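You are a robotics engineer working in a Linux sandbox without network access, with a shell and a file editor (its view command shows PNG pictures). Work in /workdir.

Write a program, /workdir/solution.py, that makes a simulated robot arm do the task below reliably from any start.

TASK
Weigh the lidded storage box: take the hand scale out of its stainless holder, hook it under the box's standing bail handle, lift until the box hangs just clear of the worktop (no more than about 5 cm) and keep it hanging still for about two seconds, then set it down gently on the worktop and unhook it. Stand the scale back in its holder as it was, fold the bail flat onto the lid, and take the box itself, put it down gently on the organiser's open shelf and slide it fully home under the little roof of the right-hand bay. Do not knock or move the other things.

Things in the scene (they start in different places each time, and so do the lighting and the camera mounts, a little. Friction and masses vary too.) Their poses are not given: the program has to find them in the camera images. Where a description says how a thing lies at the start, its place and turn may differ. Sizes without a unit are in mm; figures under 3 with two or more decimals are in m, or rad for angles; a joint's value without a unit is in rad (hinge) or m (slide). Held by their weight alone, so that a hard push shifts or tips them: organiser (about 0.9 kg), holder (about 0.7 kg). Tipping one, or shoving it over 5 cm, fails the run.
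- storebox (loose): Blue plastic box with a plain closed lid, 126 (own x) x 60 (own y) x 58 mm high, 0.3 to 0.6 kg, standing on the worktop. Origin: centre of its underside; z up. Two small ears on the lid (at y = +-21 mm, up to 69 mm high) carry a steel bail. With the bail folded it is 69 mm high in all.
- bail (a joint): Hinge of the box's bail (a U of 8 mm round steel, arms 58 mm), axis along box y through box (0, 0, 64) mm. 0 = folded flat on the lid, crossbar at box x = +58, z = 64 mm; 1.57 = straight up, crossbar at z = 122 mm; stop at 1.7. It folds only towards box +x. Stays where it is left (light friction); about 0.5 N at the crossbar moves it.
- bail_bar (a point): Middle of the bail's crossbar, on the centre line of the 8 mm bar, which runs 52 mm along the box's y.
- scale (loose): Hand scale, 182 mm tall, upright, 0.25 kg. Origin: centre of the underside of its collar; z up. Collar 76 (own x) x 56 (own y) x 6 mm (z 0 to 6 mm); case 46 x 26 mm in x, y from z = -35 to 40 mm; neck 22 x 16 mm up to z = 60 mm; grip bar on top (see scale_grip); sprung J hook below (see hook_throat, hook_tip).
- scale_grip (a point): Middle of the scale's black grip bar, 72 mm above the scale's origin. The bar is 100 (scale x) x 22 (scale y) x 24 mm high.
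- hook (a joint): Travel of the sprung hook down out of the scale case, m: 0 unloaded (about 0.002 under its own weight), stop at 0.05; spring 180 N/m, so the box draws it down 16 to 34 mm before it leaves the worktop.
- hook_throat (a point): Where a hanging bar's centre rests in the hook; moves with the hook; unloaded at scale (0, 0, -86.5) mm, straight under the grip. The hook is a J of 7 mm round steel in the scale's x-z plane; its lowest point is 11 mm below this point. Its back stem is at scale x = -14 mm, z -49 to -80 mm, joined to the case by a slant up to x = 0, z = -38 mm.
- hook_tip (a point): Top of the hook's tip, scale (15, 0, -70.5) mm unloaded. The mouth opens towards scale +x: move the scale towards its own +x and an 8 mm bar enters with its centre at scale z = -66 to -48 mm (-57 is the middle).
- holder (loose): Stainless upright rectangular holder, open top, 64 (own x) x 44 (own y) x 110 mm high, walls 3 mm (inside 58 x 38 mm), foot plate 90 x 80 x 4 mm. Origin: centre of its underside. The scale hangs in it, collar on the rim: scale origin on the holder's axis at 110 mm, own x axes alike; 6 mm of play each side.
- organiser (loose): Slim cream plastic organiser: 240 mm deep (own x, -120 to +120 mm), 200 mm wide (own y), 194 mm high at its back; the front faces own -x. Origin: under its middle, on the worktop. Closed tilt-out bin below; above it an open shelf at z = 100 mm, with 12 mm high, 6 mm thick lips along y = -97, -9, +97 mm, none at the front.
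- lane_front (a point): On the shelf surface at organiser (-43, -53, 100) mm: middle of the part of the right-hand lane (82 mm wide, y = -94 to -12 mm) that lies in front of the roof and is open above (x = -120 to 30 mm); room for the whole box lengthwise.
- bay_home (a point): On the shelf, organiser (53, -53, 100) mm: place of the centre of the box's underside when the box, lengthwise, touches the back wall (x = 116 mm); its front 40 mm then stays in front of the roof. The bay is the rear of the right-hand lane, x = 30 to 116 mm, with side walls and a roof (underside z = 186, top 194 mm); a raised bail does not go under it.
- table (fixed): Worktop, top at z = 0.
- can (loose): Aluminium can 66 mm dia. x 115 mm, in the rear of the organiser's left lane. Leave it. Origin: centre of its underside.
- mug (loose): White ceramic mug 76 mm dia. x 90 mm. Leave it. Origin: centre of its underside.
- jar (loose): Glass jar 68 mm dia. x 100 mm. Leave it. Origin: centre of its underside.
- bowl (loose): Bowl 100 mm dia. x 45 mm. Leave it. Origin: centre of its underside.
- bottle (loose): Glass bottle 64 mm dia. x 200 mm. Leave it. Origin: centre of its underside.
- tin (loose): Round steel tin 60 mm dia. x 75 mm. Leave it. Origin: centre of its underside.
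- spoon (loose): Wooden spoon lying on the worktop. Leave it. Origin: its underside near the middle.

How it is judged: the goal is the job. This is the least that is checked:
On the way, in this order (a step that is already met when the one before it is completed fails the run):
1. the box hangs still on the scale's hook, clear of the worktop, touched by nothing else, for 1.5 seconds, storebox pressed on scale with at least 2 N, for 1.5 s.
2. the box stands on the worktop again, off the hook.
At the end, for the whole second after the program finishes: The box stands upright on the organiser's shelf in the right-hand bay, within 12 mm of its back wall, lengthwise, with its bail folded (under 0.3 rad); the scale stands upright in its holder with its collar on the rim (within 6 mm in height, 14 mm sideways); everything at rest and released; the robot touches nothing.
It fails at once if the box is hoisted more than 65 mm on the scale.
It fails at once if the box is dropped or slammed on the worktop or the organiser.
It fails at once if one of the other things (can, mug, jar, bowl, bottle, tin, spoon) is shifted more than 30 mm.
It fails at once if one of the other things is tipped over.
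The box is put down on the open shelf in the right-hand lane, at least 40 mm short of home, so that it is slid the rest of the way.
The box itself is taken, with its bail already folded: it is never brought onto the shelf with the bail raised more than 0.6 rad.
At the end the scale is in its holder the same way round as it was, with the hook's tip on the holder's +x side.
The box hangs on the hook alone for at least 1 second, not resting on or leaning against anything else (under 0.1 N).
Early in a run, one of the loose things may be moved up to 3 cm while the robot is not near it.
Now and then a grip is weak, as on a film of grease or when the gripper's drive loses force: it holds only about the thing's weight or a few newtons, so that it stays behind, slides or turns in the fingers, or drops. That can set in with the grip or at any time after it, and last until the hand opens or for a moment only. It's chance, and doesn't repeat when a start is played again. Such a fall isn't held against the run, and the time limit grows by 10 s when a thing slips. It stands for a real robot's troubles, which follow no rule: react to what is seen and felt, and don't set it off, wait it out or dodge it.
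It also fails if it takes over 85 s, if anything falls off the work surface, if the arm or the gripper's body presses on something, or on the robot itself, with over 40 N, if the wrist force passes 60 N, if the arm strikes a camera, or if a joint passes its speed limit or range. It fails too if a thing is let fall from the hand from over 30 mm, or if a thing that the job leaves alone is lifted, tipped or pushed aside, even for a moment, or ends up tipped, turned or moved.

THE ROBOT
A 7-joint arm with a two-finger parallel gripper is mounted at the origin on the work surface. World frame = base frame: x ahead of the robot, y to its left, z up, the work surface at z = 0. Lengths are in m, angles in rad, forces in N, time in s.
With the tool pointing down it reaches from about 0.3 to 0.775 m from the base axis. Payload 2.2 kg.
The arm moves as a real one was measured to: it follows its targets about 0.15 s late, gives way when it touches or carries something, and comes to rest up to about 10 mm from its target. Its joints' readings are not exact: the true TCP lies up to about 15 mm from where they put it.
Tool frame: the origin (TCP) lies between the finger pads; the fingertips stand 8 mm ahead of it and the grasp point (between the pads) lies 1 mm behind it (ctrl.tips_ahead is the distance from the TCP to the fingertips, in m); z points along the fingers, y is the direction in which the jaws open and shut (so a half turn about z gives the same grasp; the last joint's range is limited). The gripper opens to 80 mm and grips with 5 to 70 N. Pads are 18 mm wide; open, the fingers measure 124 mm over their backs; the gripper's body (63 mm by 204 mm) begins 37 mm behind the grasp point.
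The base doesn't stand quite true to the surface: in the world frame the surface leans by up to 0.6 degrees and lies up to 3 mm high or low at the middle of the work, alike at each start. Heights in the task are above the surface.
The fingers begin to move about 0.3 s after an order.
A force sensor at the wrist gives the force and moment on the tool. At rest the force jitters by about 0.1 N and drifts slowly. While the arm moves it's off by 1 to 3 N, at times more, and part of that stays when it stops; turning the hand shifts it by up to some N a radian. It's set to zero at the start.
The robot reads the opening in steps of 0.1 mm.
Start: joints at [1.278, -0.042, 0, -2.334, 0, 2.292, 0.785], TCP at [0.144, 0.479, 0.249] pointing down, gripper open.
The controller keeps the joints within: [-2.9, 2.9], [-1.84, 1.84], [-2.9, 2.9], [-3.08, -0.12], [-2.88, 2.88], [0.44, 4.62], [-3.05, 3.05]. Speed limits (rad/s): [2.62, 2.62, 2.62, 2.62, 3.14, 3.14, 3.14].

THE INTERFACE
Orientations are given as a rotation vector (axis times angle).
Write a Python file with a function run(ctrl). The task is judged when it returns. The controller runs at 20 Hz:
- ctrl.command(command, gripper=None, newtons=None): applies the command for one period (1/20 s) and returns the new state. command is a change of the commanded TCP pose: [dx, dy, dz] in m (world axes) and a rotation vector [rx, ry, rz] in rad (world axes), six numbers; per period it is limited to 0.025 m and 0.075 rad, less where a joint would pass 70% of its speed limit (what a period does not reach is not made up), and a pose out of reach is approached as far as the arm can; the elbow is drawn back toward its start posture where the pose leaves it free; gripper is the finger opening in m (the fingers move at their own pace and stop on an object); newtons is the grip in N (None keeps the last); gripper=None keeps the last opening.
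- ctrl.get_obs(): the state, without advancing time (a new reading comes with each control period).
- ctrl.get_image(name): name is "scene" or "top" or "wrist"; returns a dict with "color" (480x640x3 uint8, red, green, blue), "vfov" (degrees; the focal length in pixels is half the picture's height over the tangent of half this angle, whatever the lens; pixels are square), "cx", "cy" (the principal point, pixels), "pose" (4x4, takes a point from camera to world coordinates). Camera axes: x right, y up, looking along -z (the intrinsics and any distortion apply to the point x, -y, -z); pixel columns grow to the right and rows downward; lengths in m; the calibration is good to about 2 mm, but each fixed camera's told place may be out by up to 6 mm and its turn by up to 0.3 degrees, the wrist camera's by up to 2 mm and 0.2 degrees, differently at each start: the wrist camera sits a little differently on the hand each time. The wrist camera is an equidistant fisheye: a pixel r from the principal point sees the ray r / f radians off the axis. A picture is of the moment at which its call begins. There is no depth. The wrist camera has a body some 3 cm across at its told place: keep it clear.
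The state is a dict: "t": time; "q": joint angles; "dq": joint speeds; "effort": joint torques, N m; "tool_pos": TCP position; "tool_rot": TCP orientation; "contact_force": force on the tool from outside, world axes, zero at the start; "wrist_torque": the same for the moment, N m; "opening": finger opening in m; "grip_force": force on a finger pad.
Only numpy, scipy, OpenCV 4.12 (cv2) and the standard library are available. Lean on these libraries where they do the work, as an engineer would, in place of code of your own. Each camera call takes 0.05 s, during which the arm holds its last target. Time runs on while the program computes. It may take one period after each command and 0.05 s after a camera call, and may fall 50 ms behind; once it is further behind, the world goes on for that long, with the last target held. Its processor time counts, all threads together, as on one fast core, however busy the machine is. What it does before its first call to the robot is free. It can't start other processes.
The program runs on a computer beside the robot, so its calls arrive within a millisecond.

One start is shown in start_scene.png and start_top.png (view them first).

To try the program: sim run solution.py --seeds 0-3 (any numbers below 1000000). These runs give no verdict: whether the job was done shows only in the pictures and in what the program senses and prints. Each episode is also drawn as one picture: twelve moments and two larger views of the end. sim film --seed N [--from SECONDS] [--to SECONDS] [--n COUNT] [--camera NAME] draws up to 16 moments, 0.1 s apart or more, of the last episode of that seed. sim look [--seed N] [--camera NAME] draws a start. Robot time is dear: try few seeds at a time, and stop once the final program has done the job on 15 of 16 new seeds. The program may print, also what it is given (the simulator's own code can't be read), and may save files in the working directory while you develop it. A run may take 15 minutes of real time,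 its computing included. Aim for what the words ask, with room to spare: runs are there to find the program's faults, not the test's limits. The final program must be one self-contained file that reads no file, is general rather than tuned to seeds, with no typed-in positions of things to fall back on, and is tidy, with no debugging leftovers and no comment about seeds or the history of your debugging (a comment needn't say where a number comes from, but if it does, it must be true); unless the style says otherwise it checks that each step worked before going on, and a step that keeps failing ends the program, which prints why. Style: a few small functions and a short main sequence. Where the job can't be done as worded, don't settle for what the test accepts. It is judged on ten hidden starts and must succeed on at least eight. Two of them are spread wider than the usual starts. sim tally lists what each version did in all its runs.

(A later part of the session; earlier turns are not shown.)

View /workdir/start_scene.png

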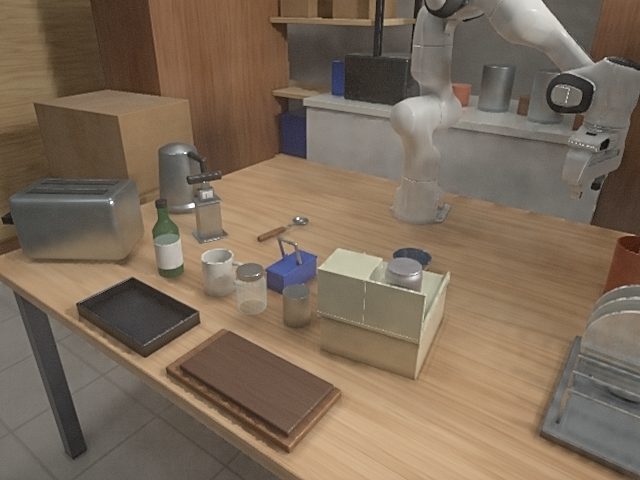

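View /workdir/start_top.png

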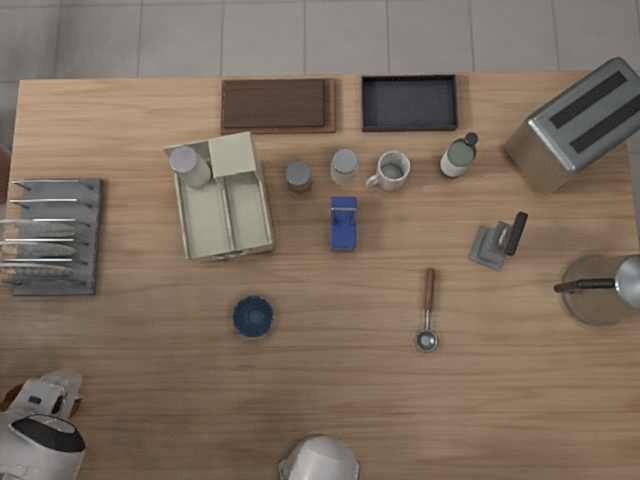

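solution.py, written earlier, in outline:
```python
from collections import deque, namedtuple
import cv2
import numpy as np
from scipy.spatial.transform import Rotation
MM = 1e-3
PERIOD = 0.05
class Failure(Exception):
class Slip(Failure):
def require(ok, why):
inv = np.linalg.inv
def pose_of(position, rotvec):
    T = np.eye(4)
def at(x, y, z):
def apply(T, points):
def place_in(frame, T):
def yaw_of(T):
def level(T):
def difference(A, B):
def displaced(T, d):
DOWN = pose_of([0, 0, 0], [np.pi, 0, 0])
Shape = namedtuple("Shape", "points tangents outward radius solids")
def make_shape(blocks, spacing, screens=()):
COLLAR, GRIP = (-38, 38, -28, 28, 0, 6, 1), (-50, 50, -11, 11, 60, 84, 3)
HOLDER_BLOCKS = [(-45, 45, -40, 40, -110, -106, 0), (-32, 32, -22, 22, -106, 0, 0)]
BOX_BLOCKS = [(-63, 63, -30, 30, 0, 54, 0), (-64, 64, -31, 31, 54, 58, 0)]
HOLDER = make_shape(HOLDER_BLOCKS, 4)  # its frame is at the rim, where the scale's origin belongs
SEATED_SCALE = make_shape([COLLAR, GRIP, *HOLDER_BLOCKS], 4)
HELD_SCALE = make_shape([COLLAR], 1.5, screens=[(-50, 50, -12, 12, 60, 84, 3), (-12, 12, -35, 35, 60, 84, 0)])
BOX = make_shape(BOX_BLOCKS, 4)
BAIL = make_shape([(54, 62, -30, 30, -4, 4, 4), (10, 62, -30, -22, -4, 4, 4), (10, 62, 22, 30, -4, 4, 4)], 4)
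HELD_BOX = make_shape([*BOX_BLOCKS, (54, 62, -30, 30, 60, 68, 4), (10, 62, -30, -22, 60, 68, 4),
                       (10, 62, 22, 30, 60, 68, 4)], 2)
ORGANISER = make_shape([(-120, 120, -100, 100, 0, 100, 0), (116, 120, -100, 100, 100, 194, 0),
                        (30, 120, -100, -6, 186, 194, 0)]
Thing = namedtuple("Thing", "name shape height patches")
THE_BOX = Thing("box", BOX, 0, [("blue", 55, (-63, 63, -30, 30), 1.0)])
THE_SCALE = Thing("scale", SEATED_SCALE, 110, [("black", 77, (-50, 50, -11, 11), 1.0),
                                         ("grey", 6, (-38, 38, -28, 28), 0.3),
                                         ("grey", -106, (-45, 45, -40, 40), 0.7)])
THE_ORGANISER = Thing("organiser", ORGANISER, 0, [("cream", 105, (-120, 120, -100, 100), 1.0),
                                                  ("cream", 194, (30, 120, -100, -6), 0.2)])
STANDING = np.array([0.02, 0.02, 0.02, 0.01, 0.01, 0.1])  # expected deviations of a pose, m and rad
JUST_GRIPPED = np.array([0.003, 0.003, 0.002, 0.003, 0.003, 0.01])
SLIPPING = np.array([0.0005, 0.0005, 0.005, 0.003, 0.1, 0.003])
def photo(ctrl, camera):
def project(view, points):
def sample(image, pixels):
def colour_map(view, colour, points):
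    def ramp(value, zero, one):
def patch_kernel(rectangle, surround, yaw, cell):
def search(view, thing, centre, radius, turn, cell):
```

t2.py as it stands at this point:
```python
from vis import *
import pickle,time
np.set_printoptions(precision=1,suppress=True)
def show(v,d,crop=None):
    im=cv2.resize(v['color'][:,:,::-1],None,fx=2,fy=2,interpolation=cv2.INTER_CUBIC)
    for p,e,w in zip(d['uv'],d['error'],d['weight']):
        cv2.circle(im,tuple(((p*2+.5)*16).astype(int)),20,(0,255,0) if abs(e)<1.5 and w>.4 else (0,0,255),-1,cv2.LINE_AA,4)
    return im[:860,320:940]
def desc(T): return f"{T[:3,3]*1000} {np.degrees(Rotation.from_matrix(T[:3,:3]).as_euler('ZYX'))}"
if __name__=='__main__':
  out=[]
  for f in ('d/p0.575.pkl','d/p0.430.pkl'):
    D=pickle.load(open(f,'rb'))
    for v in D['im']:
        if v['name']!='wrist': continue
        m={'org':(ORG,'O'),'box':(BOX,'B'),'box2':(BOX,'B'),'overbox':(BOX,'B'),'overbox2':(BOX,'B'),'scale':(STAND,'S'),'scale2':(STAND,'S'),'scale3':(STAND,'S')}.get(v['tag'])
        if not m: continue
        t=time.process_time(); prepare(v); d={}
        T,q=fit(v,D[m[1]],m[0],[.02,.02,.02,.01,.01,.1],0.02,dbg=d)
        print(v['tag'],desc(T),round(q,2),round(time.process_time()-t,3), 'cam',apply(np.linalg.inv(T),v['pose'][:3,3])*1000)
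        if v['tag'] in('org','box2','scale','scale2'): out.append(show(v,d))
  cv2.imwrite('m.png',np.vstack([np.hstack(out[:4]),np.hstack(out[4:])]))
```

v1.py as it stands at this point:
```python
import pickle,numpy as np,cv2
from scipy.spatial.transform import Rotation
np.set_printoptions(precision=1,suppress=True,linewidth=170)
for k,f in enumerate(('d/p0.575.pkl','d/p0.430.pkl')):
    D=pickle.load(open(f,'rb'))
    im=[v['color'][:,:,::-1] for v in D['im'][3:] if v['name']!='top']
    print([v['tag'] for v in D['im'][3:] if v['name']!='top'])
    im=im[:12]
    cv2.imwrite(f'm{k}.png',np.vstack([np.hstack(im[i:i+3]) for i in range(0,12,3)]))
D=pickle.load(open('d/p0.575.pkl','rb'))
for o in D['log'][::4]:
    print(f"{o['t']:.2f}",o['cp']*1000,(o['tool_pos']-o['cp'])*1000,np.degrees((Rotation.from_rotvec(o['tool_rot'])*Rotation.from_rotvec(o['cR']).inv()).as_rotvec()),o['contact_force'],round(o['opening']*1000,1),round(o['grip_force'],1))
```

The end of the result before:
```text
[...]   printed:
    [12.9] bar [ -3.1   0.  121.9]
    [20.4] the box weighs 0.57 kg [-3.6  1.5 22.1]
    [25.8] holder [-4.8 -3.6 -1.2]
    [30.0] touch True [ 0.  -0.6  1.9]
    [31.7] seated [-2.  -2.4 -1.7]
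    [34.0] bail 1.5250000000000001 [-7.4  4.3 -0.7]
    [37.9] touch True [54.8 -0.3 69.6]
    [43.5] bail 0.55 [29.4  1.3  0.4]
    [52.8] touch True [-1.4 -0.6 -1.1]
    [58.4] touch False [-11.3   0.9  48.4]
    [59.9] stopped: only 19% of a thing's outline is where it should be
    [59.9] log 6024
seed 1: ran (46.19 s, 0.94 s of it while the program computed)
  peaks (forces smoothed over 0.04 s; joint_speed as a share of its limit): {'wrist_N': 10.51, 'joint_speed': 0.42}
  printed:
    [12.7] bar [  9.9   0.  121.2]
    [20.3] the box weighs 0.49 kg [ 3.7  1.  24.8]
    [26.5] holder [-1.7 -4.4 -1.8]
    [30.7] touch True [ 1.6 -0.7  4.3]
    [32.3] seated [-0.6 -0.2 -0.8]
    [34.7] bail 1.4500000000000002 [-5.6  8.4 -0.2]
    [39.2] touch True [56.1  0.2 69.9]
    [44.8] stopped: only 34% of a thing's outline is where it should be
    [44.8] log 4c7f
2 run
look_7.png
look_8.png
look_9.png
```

```bash
cd /workdir; cat > rv.py <<'E'
# contact sheet of the fits of a logged run
import sys,pickle,numpy as np,cv2
from solution import *
import solution as S
np.set_printoptions(precision=1,suppress=True,linewidth=200)
def desc(T): return f"{T[:3,3]*1000} {np.degrees(Rotation.from_matrix(T[:3,:3]).as_euler('ZYX'))}"
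L=pickle.load(open(f'd/r_{sys.argv[1]}.pkl','rb'))
t0,t1=(float(sys.argv[2]),float(sys.argv[3])) if len(sys.argv)>2 else (0,999)
ims={}
for f in L['fits']:
    if not t0<=f['t']<=t1: continue
    v=L['im'][f['id']]
    print(f['id'],f"{f['t']:.1f}",f['who'],f['shape'],f"q{f['q']:.2f}",desc(DOWN@inv(f['tool'])@f['T']) if 'HELD' in f['shape'] else desc(f['T']))
    im=ims.setdefault(f['id'],v['color'][:,:,::-1].copy())
    try:
      for p in outline(v,f['T'],getattr(S,f['shape']),[(c[0],getattr(S,c[1])) for c in f['cover']])[1]: cv2.circle(im,tuple((p*16).astype(int)),10,(0,255,0),-1,cv2.LINE_AA,4)
    except Exception as e: print(e)
    cv2.putText(im,f"{f['id']} {f['t']:.1f}",(100,20),0,.6,(255,255,255),2)
o=[im[:440,90:550] for im in ims.values()]
if len(o)>20: o=[o[i] for i in np.linspace(0,len(o)-1,20).astype(int)]
while len(o)%4: o.append(o[0]*0)
cv2.imwrite('m.png',np.vstack([np.hstack(o[i:i+4]) for i in range(0,len(o),4)]))
E
cat > lg.py <<'E'
import sys,pickle,numpy as np
from solution import *
np.set_printoptions(precision=1,suppress=True,linewidth=200,floatmode='fixed')
L=pickle.load(open(f'd/r_{sys.argv[1]}.pkl','rb')); t0,t1,n=float(sys.argv[2]),float(sys.argv[3]),int(sys.argv[4])
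for o in [o for o in L['obs'] if t0<=o['t']<=t1][::n]:
    P=pose_of(o['tool_pos'],o['tool_rot']); d=difference(P,o['goal'])
    print(f"{o['t']:.2f}",o['tool_pos']*1e3,'e',d[:3]*1e3,np.degrees(d[3:]),'trim',o['trim'][:3]*1e3,'F',o['contact_force'],f"{o['opening']*1e3:.1f} {o['grip_force']:.0f}",o['who'])
E
python3 rv.py 4c7f; cp m.png m1.png; python3 rv.py 6024; python3 lg.py 6024 33 39.5 2; ls pics/film*
```

View /workdir/m.png

View /workdir/m1.png

```text
1 4.5 take_scale/locate/refine SEATED_SCALE q0.65 [ 561.6 -322.8  113.4] [-5.8 -0.7 -0.6]
2 6.1 take_scale/refine SEATED_SCALE q0.59 [ 561.  -322.1  114.7] [-6.  -1.  -0.7]
3 8.1 take_scale/grip HELD_SCALE q0.62 [ -1.7   1.5 -67.5] [0.3 0.6 0. ]
4 11.0 hook_box/measure_hold HELD_SCALE q0.86 [ -1.6   1.7 -67.6] [0.3 0.6 0. ]
4 11.0 hook_box/locate/refine BOX q0.85 [459.5 -71.6   5.3] [-1.7 -0.  -0. ]
5 12.7 hook_box/refine BOX q0.82 [459.6 -70.4   4.5] [-1.6 -0.  -0. ]
6 20.3 weigh/refine BOX q0.91 [463.3 -69.4  29.4] [-1.2 -0.   0. ]
7 26.5 return_scale/measure_hold HELD_SCALE q0.86 [ -1.2   0.7 -68.5] [0.2 0.6 0. ]
7 26.5 return_scale/refine HOLDER q0.58 [ 558.8 -326.2  112.9] [-5.8 -0.4  0.3]
8 32.3 return_scale/refine SEATED_SCALE q0.48 [ 558.2 -326.3  112.1] [-6.1 -0.4  0.7]
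9 34.7 fold_bail/locate/refine BOX q0.83 [454.2 -61.8   4.3] [-3.  -0.1 -0. ]
10 42.1 measure_organiser/locate/refine ORGANISER q0.51 [448.7 397.1  11.4] [13.3 -0.5 -0. ]
11 44.8 take_box/locate/refine BOX q0.34 [438.9 -53.6  -8.4] [-0.7  0.1 -0. ]
1 4.3 take_scale/locate/refine SEATED_SCALE q0.75 [ 432.5 -318.2  110.3] [25.6 -0.2 -0.3]
2 6.0 take_scale/refine SEATED_SCALE q0.68 [ 434.3 -317.2  113.4] [25.3  0.2 -0.5]
3 8.7 take_scale/grip HELD_SCALE q0.71 [ -2.1   0.6 -67.1] [0.4 0.6 0. ]
4 11.3 hook_box/measure_hold HELD_SCALE q0.82 [ -2.4   0.4 -70.4] [ 0.4 -2.4  0. ]
4 11.3 hook_box/locate/refine BOX q0.90 [ 575.1 -111.2    6.7] [-27.9  -0.   -0. ]
5 12.9 hook_box/refine BOX q0.82 [ 574.4 -110.3    6.3] [-27.7  -0.1  -0. ]
6 20.4 weigh/refine BOX q0.90 [ 571.9 -107.3   28.4] [-27.8   0.4   0. ]
7 25.8 return_scale/measure_hold HELD_SCALE q0.70 [ -2.6   0.1 -67.3] [ 0.4 -1.3  0. ]
7 25.8 return_scale/refine HOLDER q0.54 [ 431.5 -322.4  112.2] [25.  -0.8  0.6]
8 31.7 return_scale/refine SEATED_SCALE q0.55 [ 430.7 -325.5  110.5] [23.8 -0.2 -0.4]
9 34.0 fold_bail/locate/refine BOX q0.83 [ 569.8 -103.1    5.7] [-29.5  -0.1  -0. ]
10 40.8 measure_organiser/locate/refine ORGANISER q0.70 [595.7 346.1  12.3] [-8.1 -0.8  0.2]
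11 43.5 take_box/locate/refine BOX q0.70 [ 596.1 -116.5    6.1] [-27.4  -0.1   0. ]
12 46.5 take_box/grip HELD_BOX q0.44 [ -1.8  -2.9 -43. ] [ 0.  -0.3  0. ]
13 51.1 shelve_box/measure_hold HELD_BOX q0.49 [ -4.1  -2.7 -40.8] [0.1 2.  0. ]
14 59.9 slide_home/refine ORGANISER q0.19 [604.3 350.7  22.9] [-7.5 -0.   0.1]
33.03 [514.1 -99.1 259.9] e [-15.4 -10.7   3.4] [1.2 0.9 8.0] trim [-0.6 -0.8 -0.2] F [ 0.5  0.3 -0.3] 0.4 0 fold_bail/move
33.13 [519.6 -86.6 257.6] e [-10.5   0.5   2.6] [1.2 0.8 4.4] trim [ 1.3 -2.2 -0.4] F [ 2.1  0.7 -1.0] 0.4 0 fold_bail/look_from/move
33.23 [522.9 -83.0 256.2] e [-7.2  4.1 10.7] [1.3 0.7 2.0] trim [ 3.6 -3.6 -0.5] F [1.7 0.1 0.5] 0.4 0 fold_bail/look_from/move
33.33 [524.9 -85.1 252.2] e [-5.2  2.0 22.3] [1.4 0.5 0.3] trim [ 4.5 -4.0 -0.5] F [ 0.9 -1.1  1.5] 0.4 0 fold_bail/look_from/move
33.43 [527.1 -88.0 241.7] e [-3.0 -0.9 30.0] [ 1.4  0.4 -0.9] trim [ 4.9 -4.0 -0.8] F [ 0.4 -1.4  2.7] 0.4 0 fold_bail/look_from/move
33.53 [528.3 -89.1 223.5] e [-1.8 -2.0 29.1] [ 1.4  0.6 -1.4] trim [ 5.1 -3.8 -1.1] F [ 0.2 -2.2  1.8] 0.4 0 fold_bail/look_from/move
33.63 [529.0 -88.6 202.3] e [-1.2 -1.5 20.9] [ 1.4  0.8 -1.5] trim [ 5.2 -3.6 -1.2] F [ 2.2 -0.9 -0.2] 0.4 0 fold_bail/look_from/move
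33.73 [529.8 -87.9 184.2] e [-0.3 -0.8  7.9] [ 1.3  0.8 -1.5] trim [ 5.4 -3.4 -0.6] F [ 0.4 -0.9 -1.3] 0.4 0 fold_bail/look_from/move
33.83 [531.3 -87.7 173.7] e [ 1.2 -0.6 -2.6] [ 1.1  0.7 -1.3] trim [ 5.4 -3.4 -0.6] F [ 1.9 -1.3 -1.2] 0.4 0 fold_bail/look_from/wait
33.93 [532.6 -87.9 171.8] e [ 2.5 -0.8 -4.5] [ 0.9  0.4 -1.1] trim [ 5.4 -3.4 -0.6] F [ 0.7 -1.4  0.7] 0.4 0 fold_bail/look_from/wait
34.03 [533.5 -87.6 172.2] e [ 3.4 -0.5 -4.1] [ 0.8  0.2 -1.1] trim [ 5.4 -3.4 -0.6] F [ 0.5 -1.2  0.4] 0.4 0 fold_bail/look_from/wait
34.23 [533.7 -87.8 172.2] e [ 2.4 -0.6  0.6] [ 0.7  0.2 -0.9] trim [ 4.0 -3.2  1.0] F [ 0.7 -1.1  0.1] 0.4 0 fold_bail/move
34.33 [533.7 -88.0 172.1] e [-0.5 -0.5 12.2] [ 0.7  0.2 -0.5] trim [ 3.2 -3.0  1.8] F [ 0.9 -1.0  0.1] 0.4 0 fold_bail/move
34.43 [533.5 -88.1 169.7] e [-4.4 -0.3 24.4] [0.5 0.1 0.0] trim [ 3.0 -2.9  1.6] F [ 0.1 -1.1  1.2] 0.4 0 fold_bail/move
34.53 [533.6 -87.7 160.2] e [-7.7  0.4 28.6] [0.3 0.1 0.3] trim [ 3.2 -2.8  0.8] F [-0.6 -0.1  1.3] 0.4 0 fold_bail/move
34.63 [534.7 -87.3 144.6] e [-8.7  1.0 21.7] [0.2 0.1 0.3] trim [ 3.9 -2.9 -0.4] F [ 0.2 -0.7  0.1] 0.4 0 fold_bail/move
34.73 [536.2 -87.2 128.7] e [-7.5  1.1  7.0] [0.2 0.1 0.1] trim [ 5.9 -3.2 -1.4] F [ 0.9 -1.2 -0.1] 0.4 0 fold_bail/settle
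34.83 [539.4 -87.7 119.5] e [-4.3  0.6 -2.2] [ 0.2  0.0 -0.1] trim [ 7.9 -3.5 -1.0] F [ 0.9 -0.0 -0.6] 0.4 0 fold_bail/settle
34.93 [543.4 -88.5 118.3] e [-0.3 -0.1 -3.4] [ 0.1 -0.2 -0.1] trim [ 8.5 -3.5  0.4] F [ 0.7 -0.7 -0.9] 0.4 0 fold_bail/settle
35.03 [547.2 -89.0 120.9] e [ 3.1 -0.5 -0.8] [-0.0 -0.6 -0.1] trim [ 7.4 -3.3  1.0] F [ 1.3 -1.2 -0.4] 0.4 0 fold_bail/move
35.13 [549.2 -89.1 122.4] e [2.6 0.9 1.1] [-0.1 -0.8 -0.1] trim [ 5.4 -3.0  0.8] F [ 1.3 -1.5  0.4] 0.4 0 fold_bail/move
35.23 [549.7 -89.5 122.7] e [-1.5  3.1  2.2] [-0.2 -0.9 -0.1] trim [ 3.7 -2.9  0.4] F [ 0.8 -0.9  0.2] 0.4 0 fold_bail/move
35.33 [550.7 -91.2 123.3] e [-6.6  4.8  3.7] [-0.3 -1.0 -0.2] trim [ 2.9 -2.8 -0.2] F [ 0.3 -1.0  0.5] 0.4 0 fold_bail/move
35.43 [553.8 -94.2 123.6] e [-10.4   5.8   5.1] [-0.4 -1.2 -0.4] trim [ 2.9 -2.8 -1.0] F [ 0.1 -2.0  0.3] 0.4 0 fold_bail/move
35.53 [559.0 -97.9 122.7] e [-12.7   6.3   5.3] [-0.5 -1.2 -0.7] trim [ 3.2 -2.8 -1.9] F [ 0.4 -1.6  0.9] 0.4 0 fold_bail/move
35.63 [ 565.7 -101.8  120.9] e [-13.3   6.5   4.7] [-0.5 -1.0 -1.0] trim [ 3.7 -2.9 -2.6] F [ 0.6 -0.7  0.1] 0.4 0 fold_bail/move
35.73 [ 573.3 -105.9  118.8] e [-12.3   6.1   3.5] [-0.5 -0.8 -1.0] trim [ 4.2 -3.0 -3.1] F [-0.0 -0.6  0.3] 0.4 0 fold_bail/move
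35.83 [ 580.8 -110.1  116.4] e [-10.2   5.0   2.0] [-0.5 -0.5 -0.8] trim [ 4.7 -3.0 -3.4] F [ 0.3  0.3 -0.3] 0.4 0 fold_bail/move
35.93 [ 587.5 -113.7  113.8] e [-7.1  3.4 -0.0] [-0.5 -0.2 -0.6] trim [ 5.1 -3.0 -3.2] F [-0.2 -0.7  0.2] 0.4 0 fold_bail/move
36.03 [ 592.8 -116.4  111.8] e [-3.1  1.5 -1.9] [-0.4  0.1 -0.3] trim [ 5.2 -3.0 -2.5] F [-0.0 -0.6 -0.0] 0.4 0 fold_bail/move
36.13 [ 596.2 -117.8  110.4] e [-0.8  0.7 -1.9] [-0.4  0.4 -0.0] trim [ 5.1 -2.9 -1.3] F [-0.7 -1.0 -0.6] 0.4 1 fold_bail/move
36.23 [ 597.6 -118.4  109.9] e [-2.1  1.6  1.0] [-0.4  0.5  0.2] trim [ 4.6 -2.8 -0.0] F [-0.9 -0.5 -1.3] 0.4 1 fold_bail/move
36.33 [ 598.3 -119.0  109.1] e [-5.2  3.2  4.9] [-0.4  0.6  0.4] trim [ 4.4 -2.8  0.7] F [-1.2  0.1 -0.9] 0.4 1 fold_bail/move
36.43 [ 599.8 -120.0  107.1] e [-7.8  4.5  8.0] [-0.4  0.7  0.4] trim [ 4.8 -3.1  0.7] F [-1.3  0.7 -1.1] 0.4 1 fold_bail/move
36.53 [ 602.2 -121.6  103.5] e [-9.1  5.0  9.0] [-0.3  0.7  0.4] trim [ 5.6 -3.5  0.3] F [ 0.1  0.3 -0.9] 0.4 1 fold_bail/move
36.63 [ 605.4 -123.9   98.6] e [-8.6  4.3  7.6] [-0.2  0.8  0.3] trim [ 6.8 -4.0 -0.3] F [-1.1  0.5 -0.9] 0.4 1 fold_bail/move
36.73 [ 609.0 -126.4   93.6] e [-6.1  2.4  3.9] [-0.1  0.8  0.2] trim [ 8.2 -4.5 -0.8] F [-1.7  0.7 -0.9] 0.4 1 fold_bail/move
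36.83 [ 612.3 -128.3   89.8] e [-2.8  0.5  0.1] [-0.0  0.8  0.2] trim [ 9.4 -4.7 -0.9] F [-2.0  0.1 -0.4] 0.4 1 fold_bail/settle
36.93 [ 614.7 -129.3   88.3] e [-0.4 -0.5 -1.4] [0.0 0.7 0.1] trim [ 9.8 -4.6 -0.4] F [-1.5  0.8 -0.8] 0.4 1 fold_bail/settle
37.03 [ 616.1 -129.6   88.5] e [ 1.0 -0.9  0.8] [0.1 0.6 0.0] trim [ 9.8 -4.6 -0.4] F [-1.0 -0.5 -1.3] 0.4 1 fold_bail/feel
37.13 [ 616.2 -129.6   88.5] e [ 1.1 -0.9  2.9] [ 0.2  0.6 -0.0] trim [ 9.8 -4.6 -0.4] F [-1.2 -0.4 -0.3] 0.4 1 fold_bail/feel
37.23 [ 616.2 -129.6   88.1] e [ 1.1 -0.9  4.4] [ 0.2  0.6 -0.0] trim [ 9.8 -4.6 -0.4] F [-0.6 -0.4  0.2] 0.4 1 fold_bail/feel
37.33 [ 616.3 -129.8   86.9] e [ 1.3 -1.0  5.3] [ 0.2  0.6 -0.0] trim [ 9.8 -4.6 -0.4] F [ 0.1 -0.4  0.6] 0.4 0 fold_bail/feel
37.43 [ 616.6 -129.9   85.1] e [ 1.6 -1.2  5.4] [ 0.3  0.6 -0.0] trim [ 9.8 -4.6 -0.4] F [ 0.3 -0.8  0.3] 0.4 0 fold_bail/feel
37.53 [ 616.9 -130.1   82.8] e [ 1.8 -1.4  5.2] [ 0.3  0.6 -0.1] trim [ 9.8 -4.6 -0.4] F [ 0.2 -1.1 -0.0] 0.4 0 fold_bail/feel
37.63 [ 617.1 -130.2   80.6] e [ 2.0 -1.5  5.0] [ 0.3  0.6 -0.1] trim [ 9.8 -4.6 -0.4] F [ 0.1 -0.9  0.1] 0.4 0 fold_bail/feel
37.73 [ 617.2 -130.3   78.7] e [ 2.2 -1.5  5.0] [ 0.3  0.5 -0.1] trim [ 9.8 -4.6 -0.4] F [ 0.4 -0.7  0.7] 0.4 0 fold_bail/feel
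37.83 [ 617.3 -130.3   76.8] e [ 2.2 -1.6  5.1] [ 0.4  0.5 -0.1] trim [ 9.8 -4.6 -0.4] F [ 0.2 -0.5  0.6] 0.4 0 fold_bail/feel
37.93 [ 617.3 -130.4   75.3] e [ 2.3 -1.6  5.6] [ 0.4  0.5 -0.1] trim [ 9.8 -4.6 -0.4] F [-4.3  0.4  5.9] 0.4 4 fold_bail/feel
38.03 [ 617.3 -130.4   75.3] e [ 2.3 -1.6  0.1] [ 0.4  0.5 -0.1] trim [ 8.9 -4.0 -2.0] F [-4.1  0.4  6.4] 0.4 4 measure_organiser/rise/move
38.13 [ 617.4 -130.4   75.4] e [  2.4  -1.6 -14.9] [ 0.4  0.5 -0.1] trim [ 8.4 -3.6 -3.0] F [-4.6  0.4  4.2] 0.4 3 measure_organiser/rise/move
38.23 [ 618.7 -130.7   77.0] e [  3.6  -1.9 -35.3] [ 0.4  0.3 -0.1] trim [ 8.2 -3.5 -2.8] F [-2.5 -0.4 -1.4] 0.4 1 measure_organiser/rise/move
38.33 [ 623.3 -131.8   87.5] e [  8.3  -3.0 -51.2] [ 0.1 -0.6 -0.1] trim [ 7.8 -3.3 -2.2] F [-1.6 -0.3 -2.3] 6.6 1 measure_organiser/rise/move
38.43 [ 628.1 -132.8  110.5] e [ 13.0  -4.1 -56.4] [-0.2 -1.5 -0.0] trim [ 7.2 -3.1 -1.5] F [ 0.4 -2.9 -1.4] 16.2 0 measure_organiser/rise/move
38.53 [ 632.2 -134.2  144.5] e [ 17.1  -5.4 -50.1] [-0.5 -2.2 -0.1] trim [ 6.5 -2.9 -1.0] F [ 1.0 -1.8  1.5] 26.2 0 measure_organiser/rise/move
38.63 [ 631.7 -134.5  179.9] e [ 16.6  -5.8 -39.2] [-0.6 -2.3 -0.1] trim [ 5.6 -2.6 -0.9] F [-0.0 -0.9 -0.0] 36.2 0 measure_organiser/rise/move
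38.73 [ 628.4 -133.9  209.9] e [ 13.3  -5.1 -28.1] [-0.7 -2.2 -0.1] trim [ 4.6 -2.3 -1.0] F [1.0 0.3 1.1] 46.1 0 measure_organiser/rise/move
38.83 [ 625.0 -132.9  231.8] e [  9.9  -4.1 -16.7] [-0.7 -2.0 -0.1] trim [ 3.3 -1.7 -1.4] F [-0.2  0.1  2.1] 56.1 0 measure_organiser/rise/move
38.93 [ 622.3 -132.0  245.1] e [ 7.5 -4.5 -5.1] [-0.6 -1.7 -0.2] trim [ 1.0 -0.7 -1.7] F [ 1.0 -0.8  1.7] 66.1 0 measure_organiser/look_from/move
39.03 [ 620.0 -130.9  248.9] e [  6.8 -12.9  -2.9] [-0.5 -1.2 -0.6] trim [-0.7  0.1 -1.5] F [ 0.8 -1.7  0.6] 75.4 0 measure_organiser/look_from/move
39.13 [ 618.1 -126.0  247.5] e [  8.0 -25.7  -7.5] [-0.2 -0.5 -1.2] trim [-1.3  0.3 -1.2] F [-0.3 -2.5 -0.7] 77.7 0 measure_organiser/look_from/move
39.23 [ 617.7 -112.3  246.7] e [ 11.9 -37.0 -12.5] [ 0.1  0.1 -1.4] trim [-1.6  0.5 -0.8] F [-0.4 -1.1 -1.1] 78.0 0 measure_organiser/look_from/move
39.33 [616.9 -88.5 249.0] e [ 16.5 -43.9 -15.6] [ 0.4  0.3 -1.2] trim [-1.9  0.5 -0.5] F [ 0.2 -0.9  0.6] 78.0 0 measure_organiser/look_from/move
39.43 [613.7 -56.8 254.8] e [ 19.5 -47.5 -16.0] [ 0.6  0.5 -1.2] trim [-2.2  0.4 -0.2] F [-0.2 -1.7  0.6] 78.0 0 measure_organiser/look_from/move
pics/film_26_0.png
pics/film_26_1.png
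pics/film_28_0.png
pics/film_28_1.png
```

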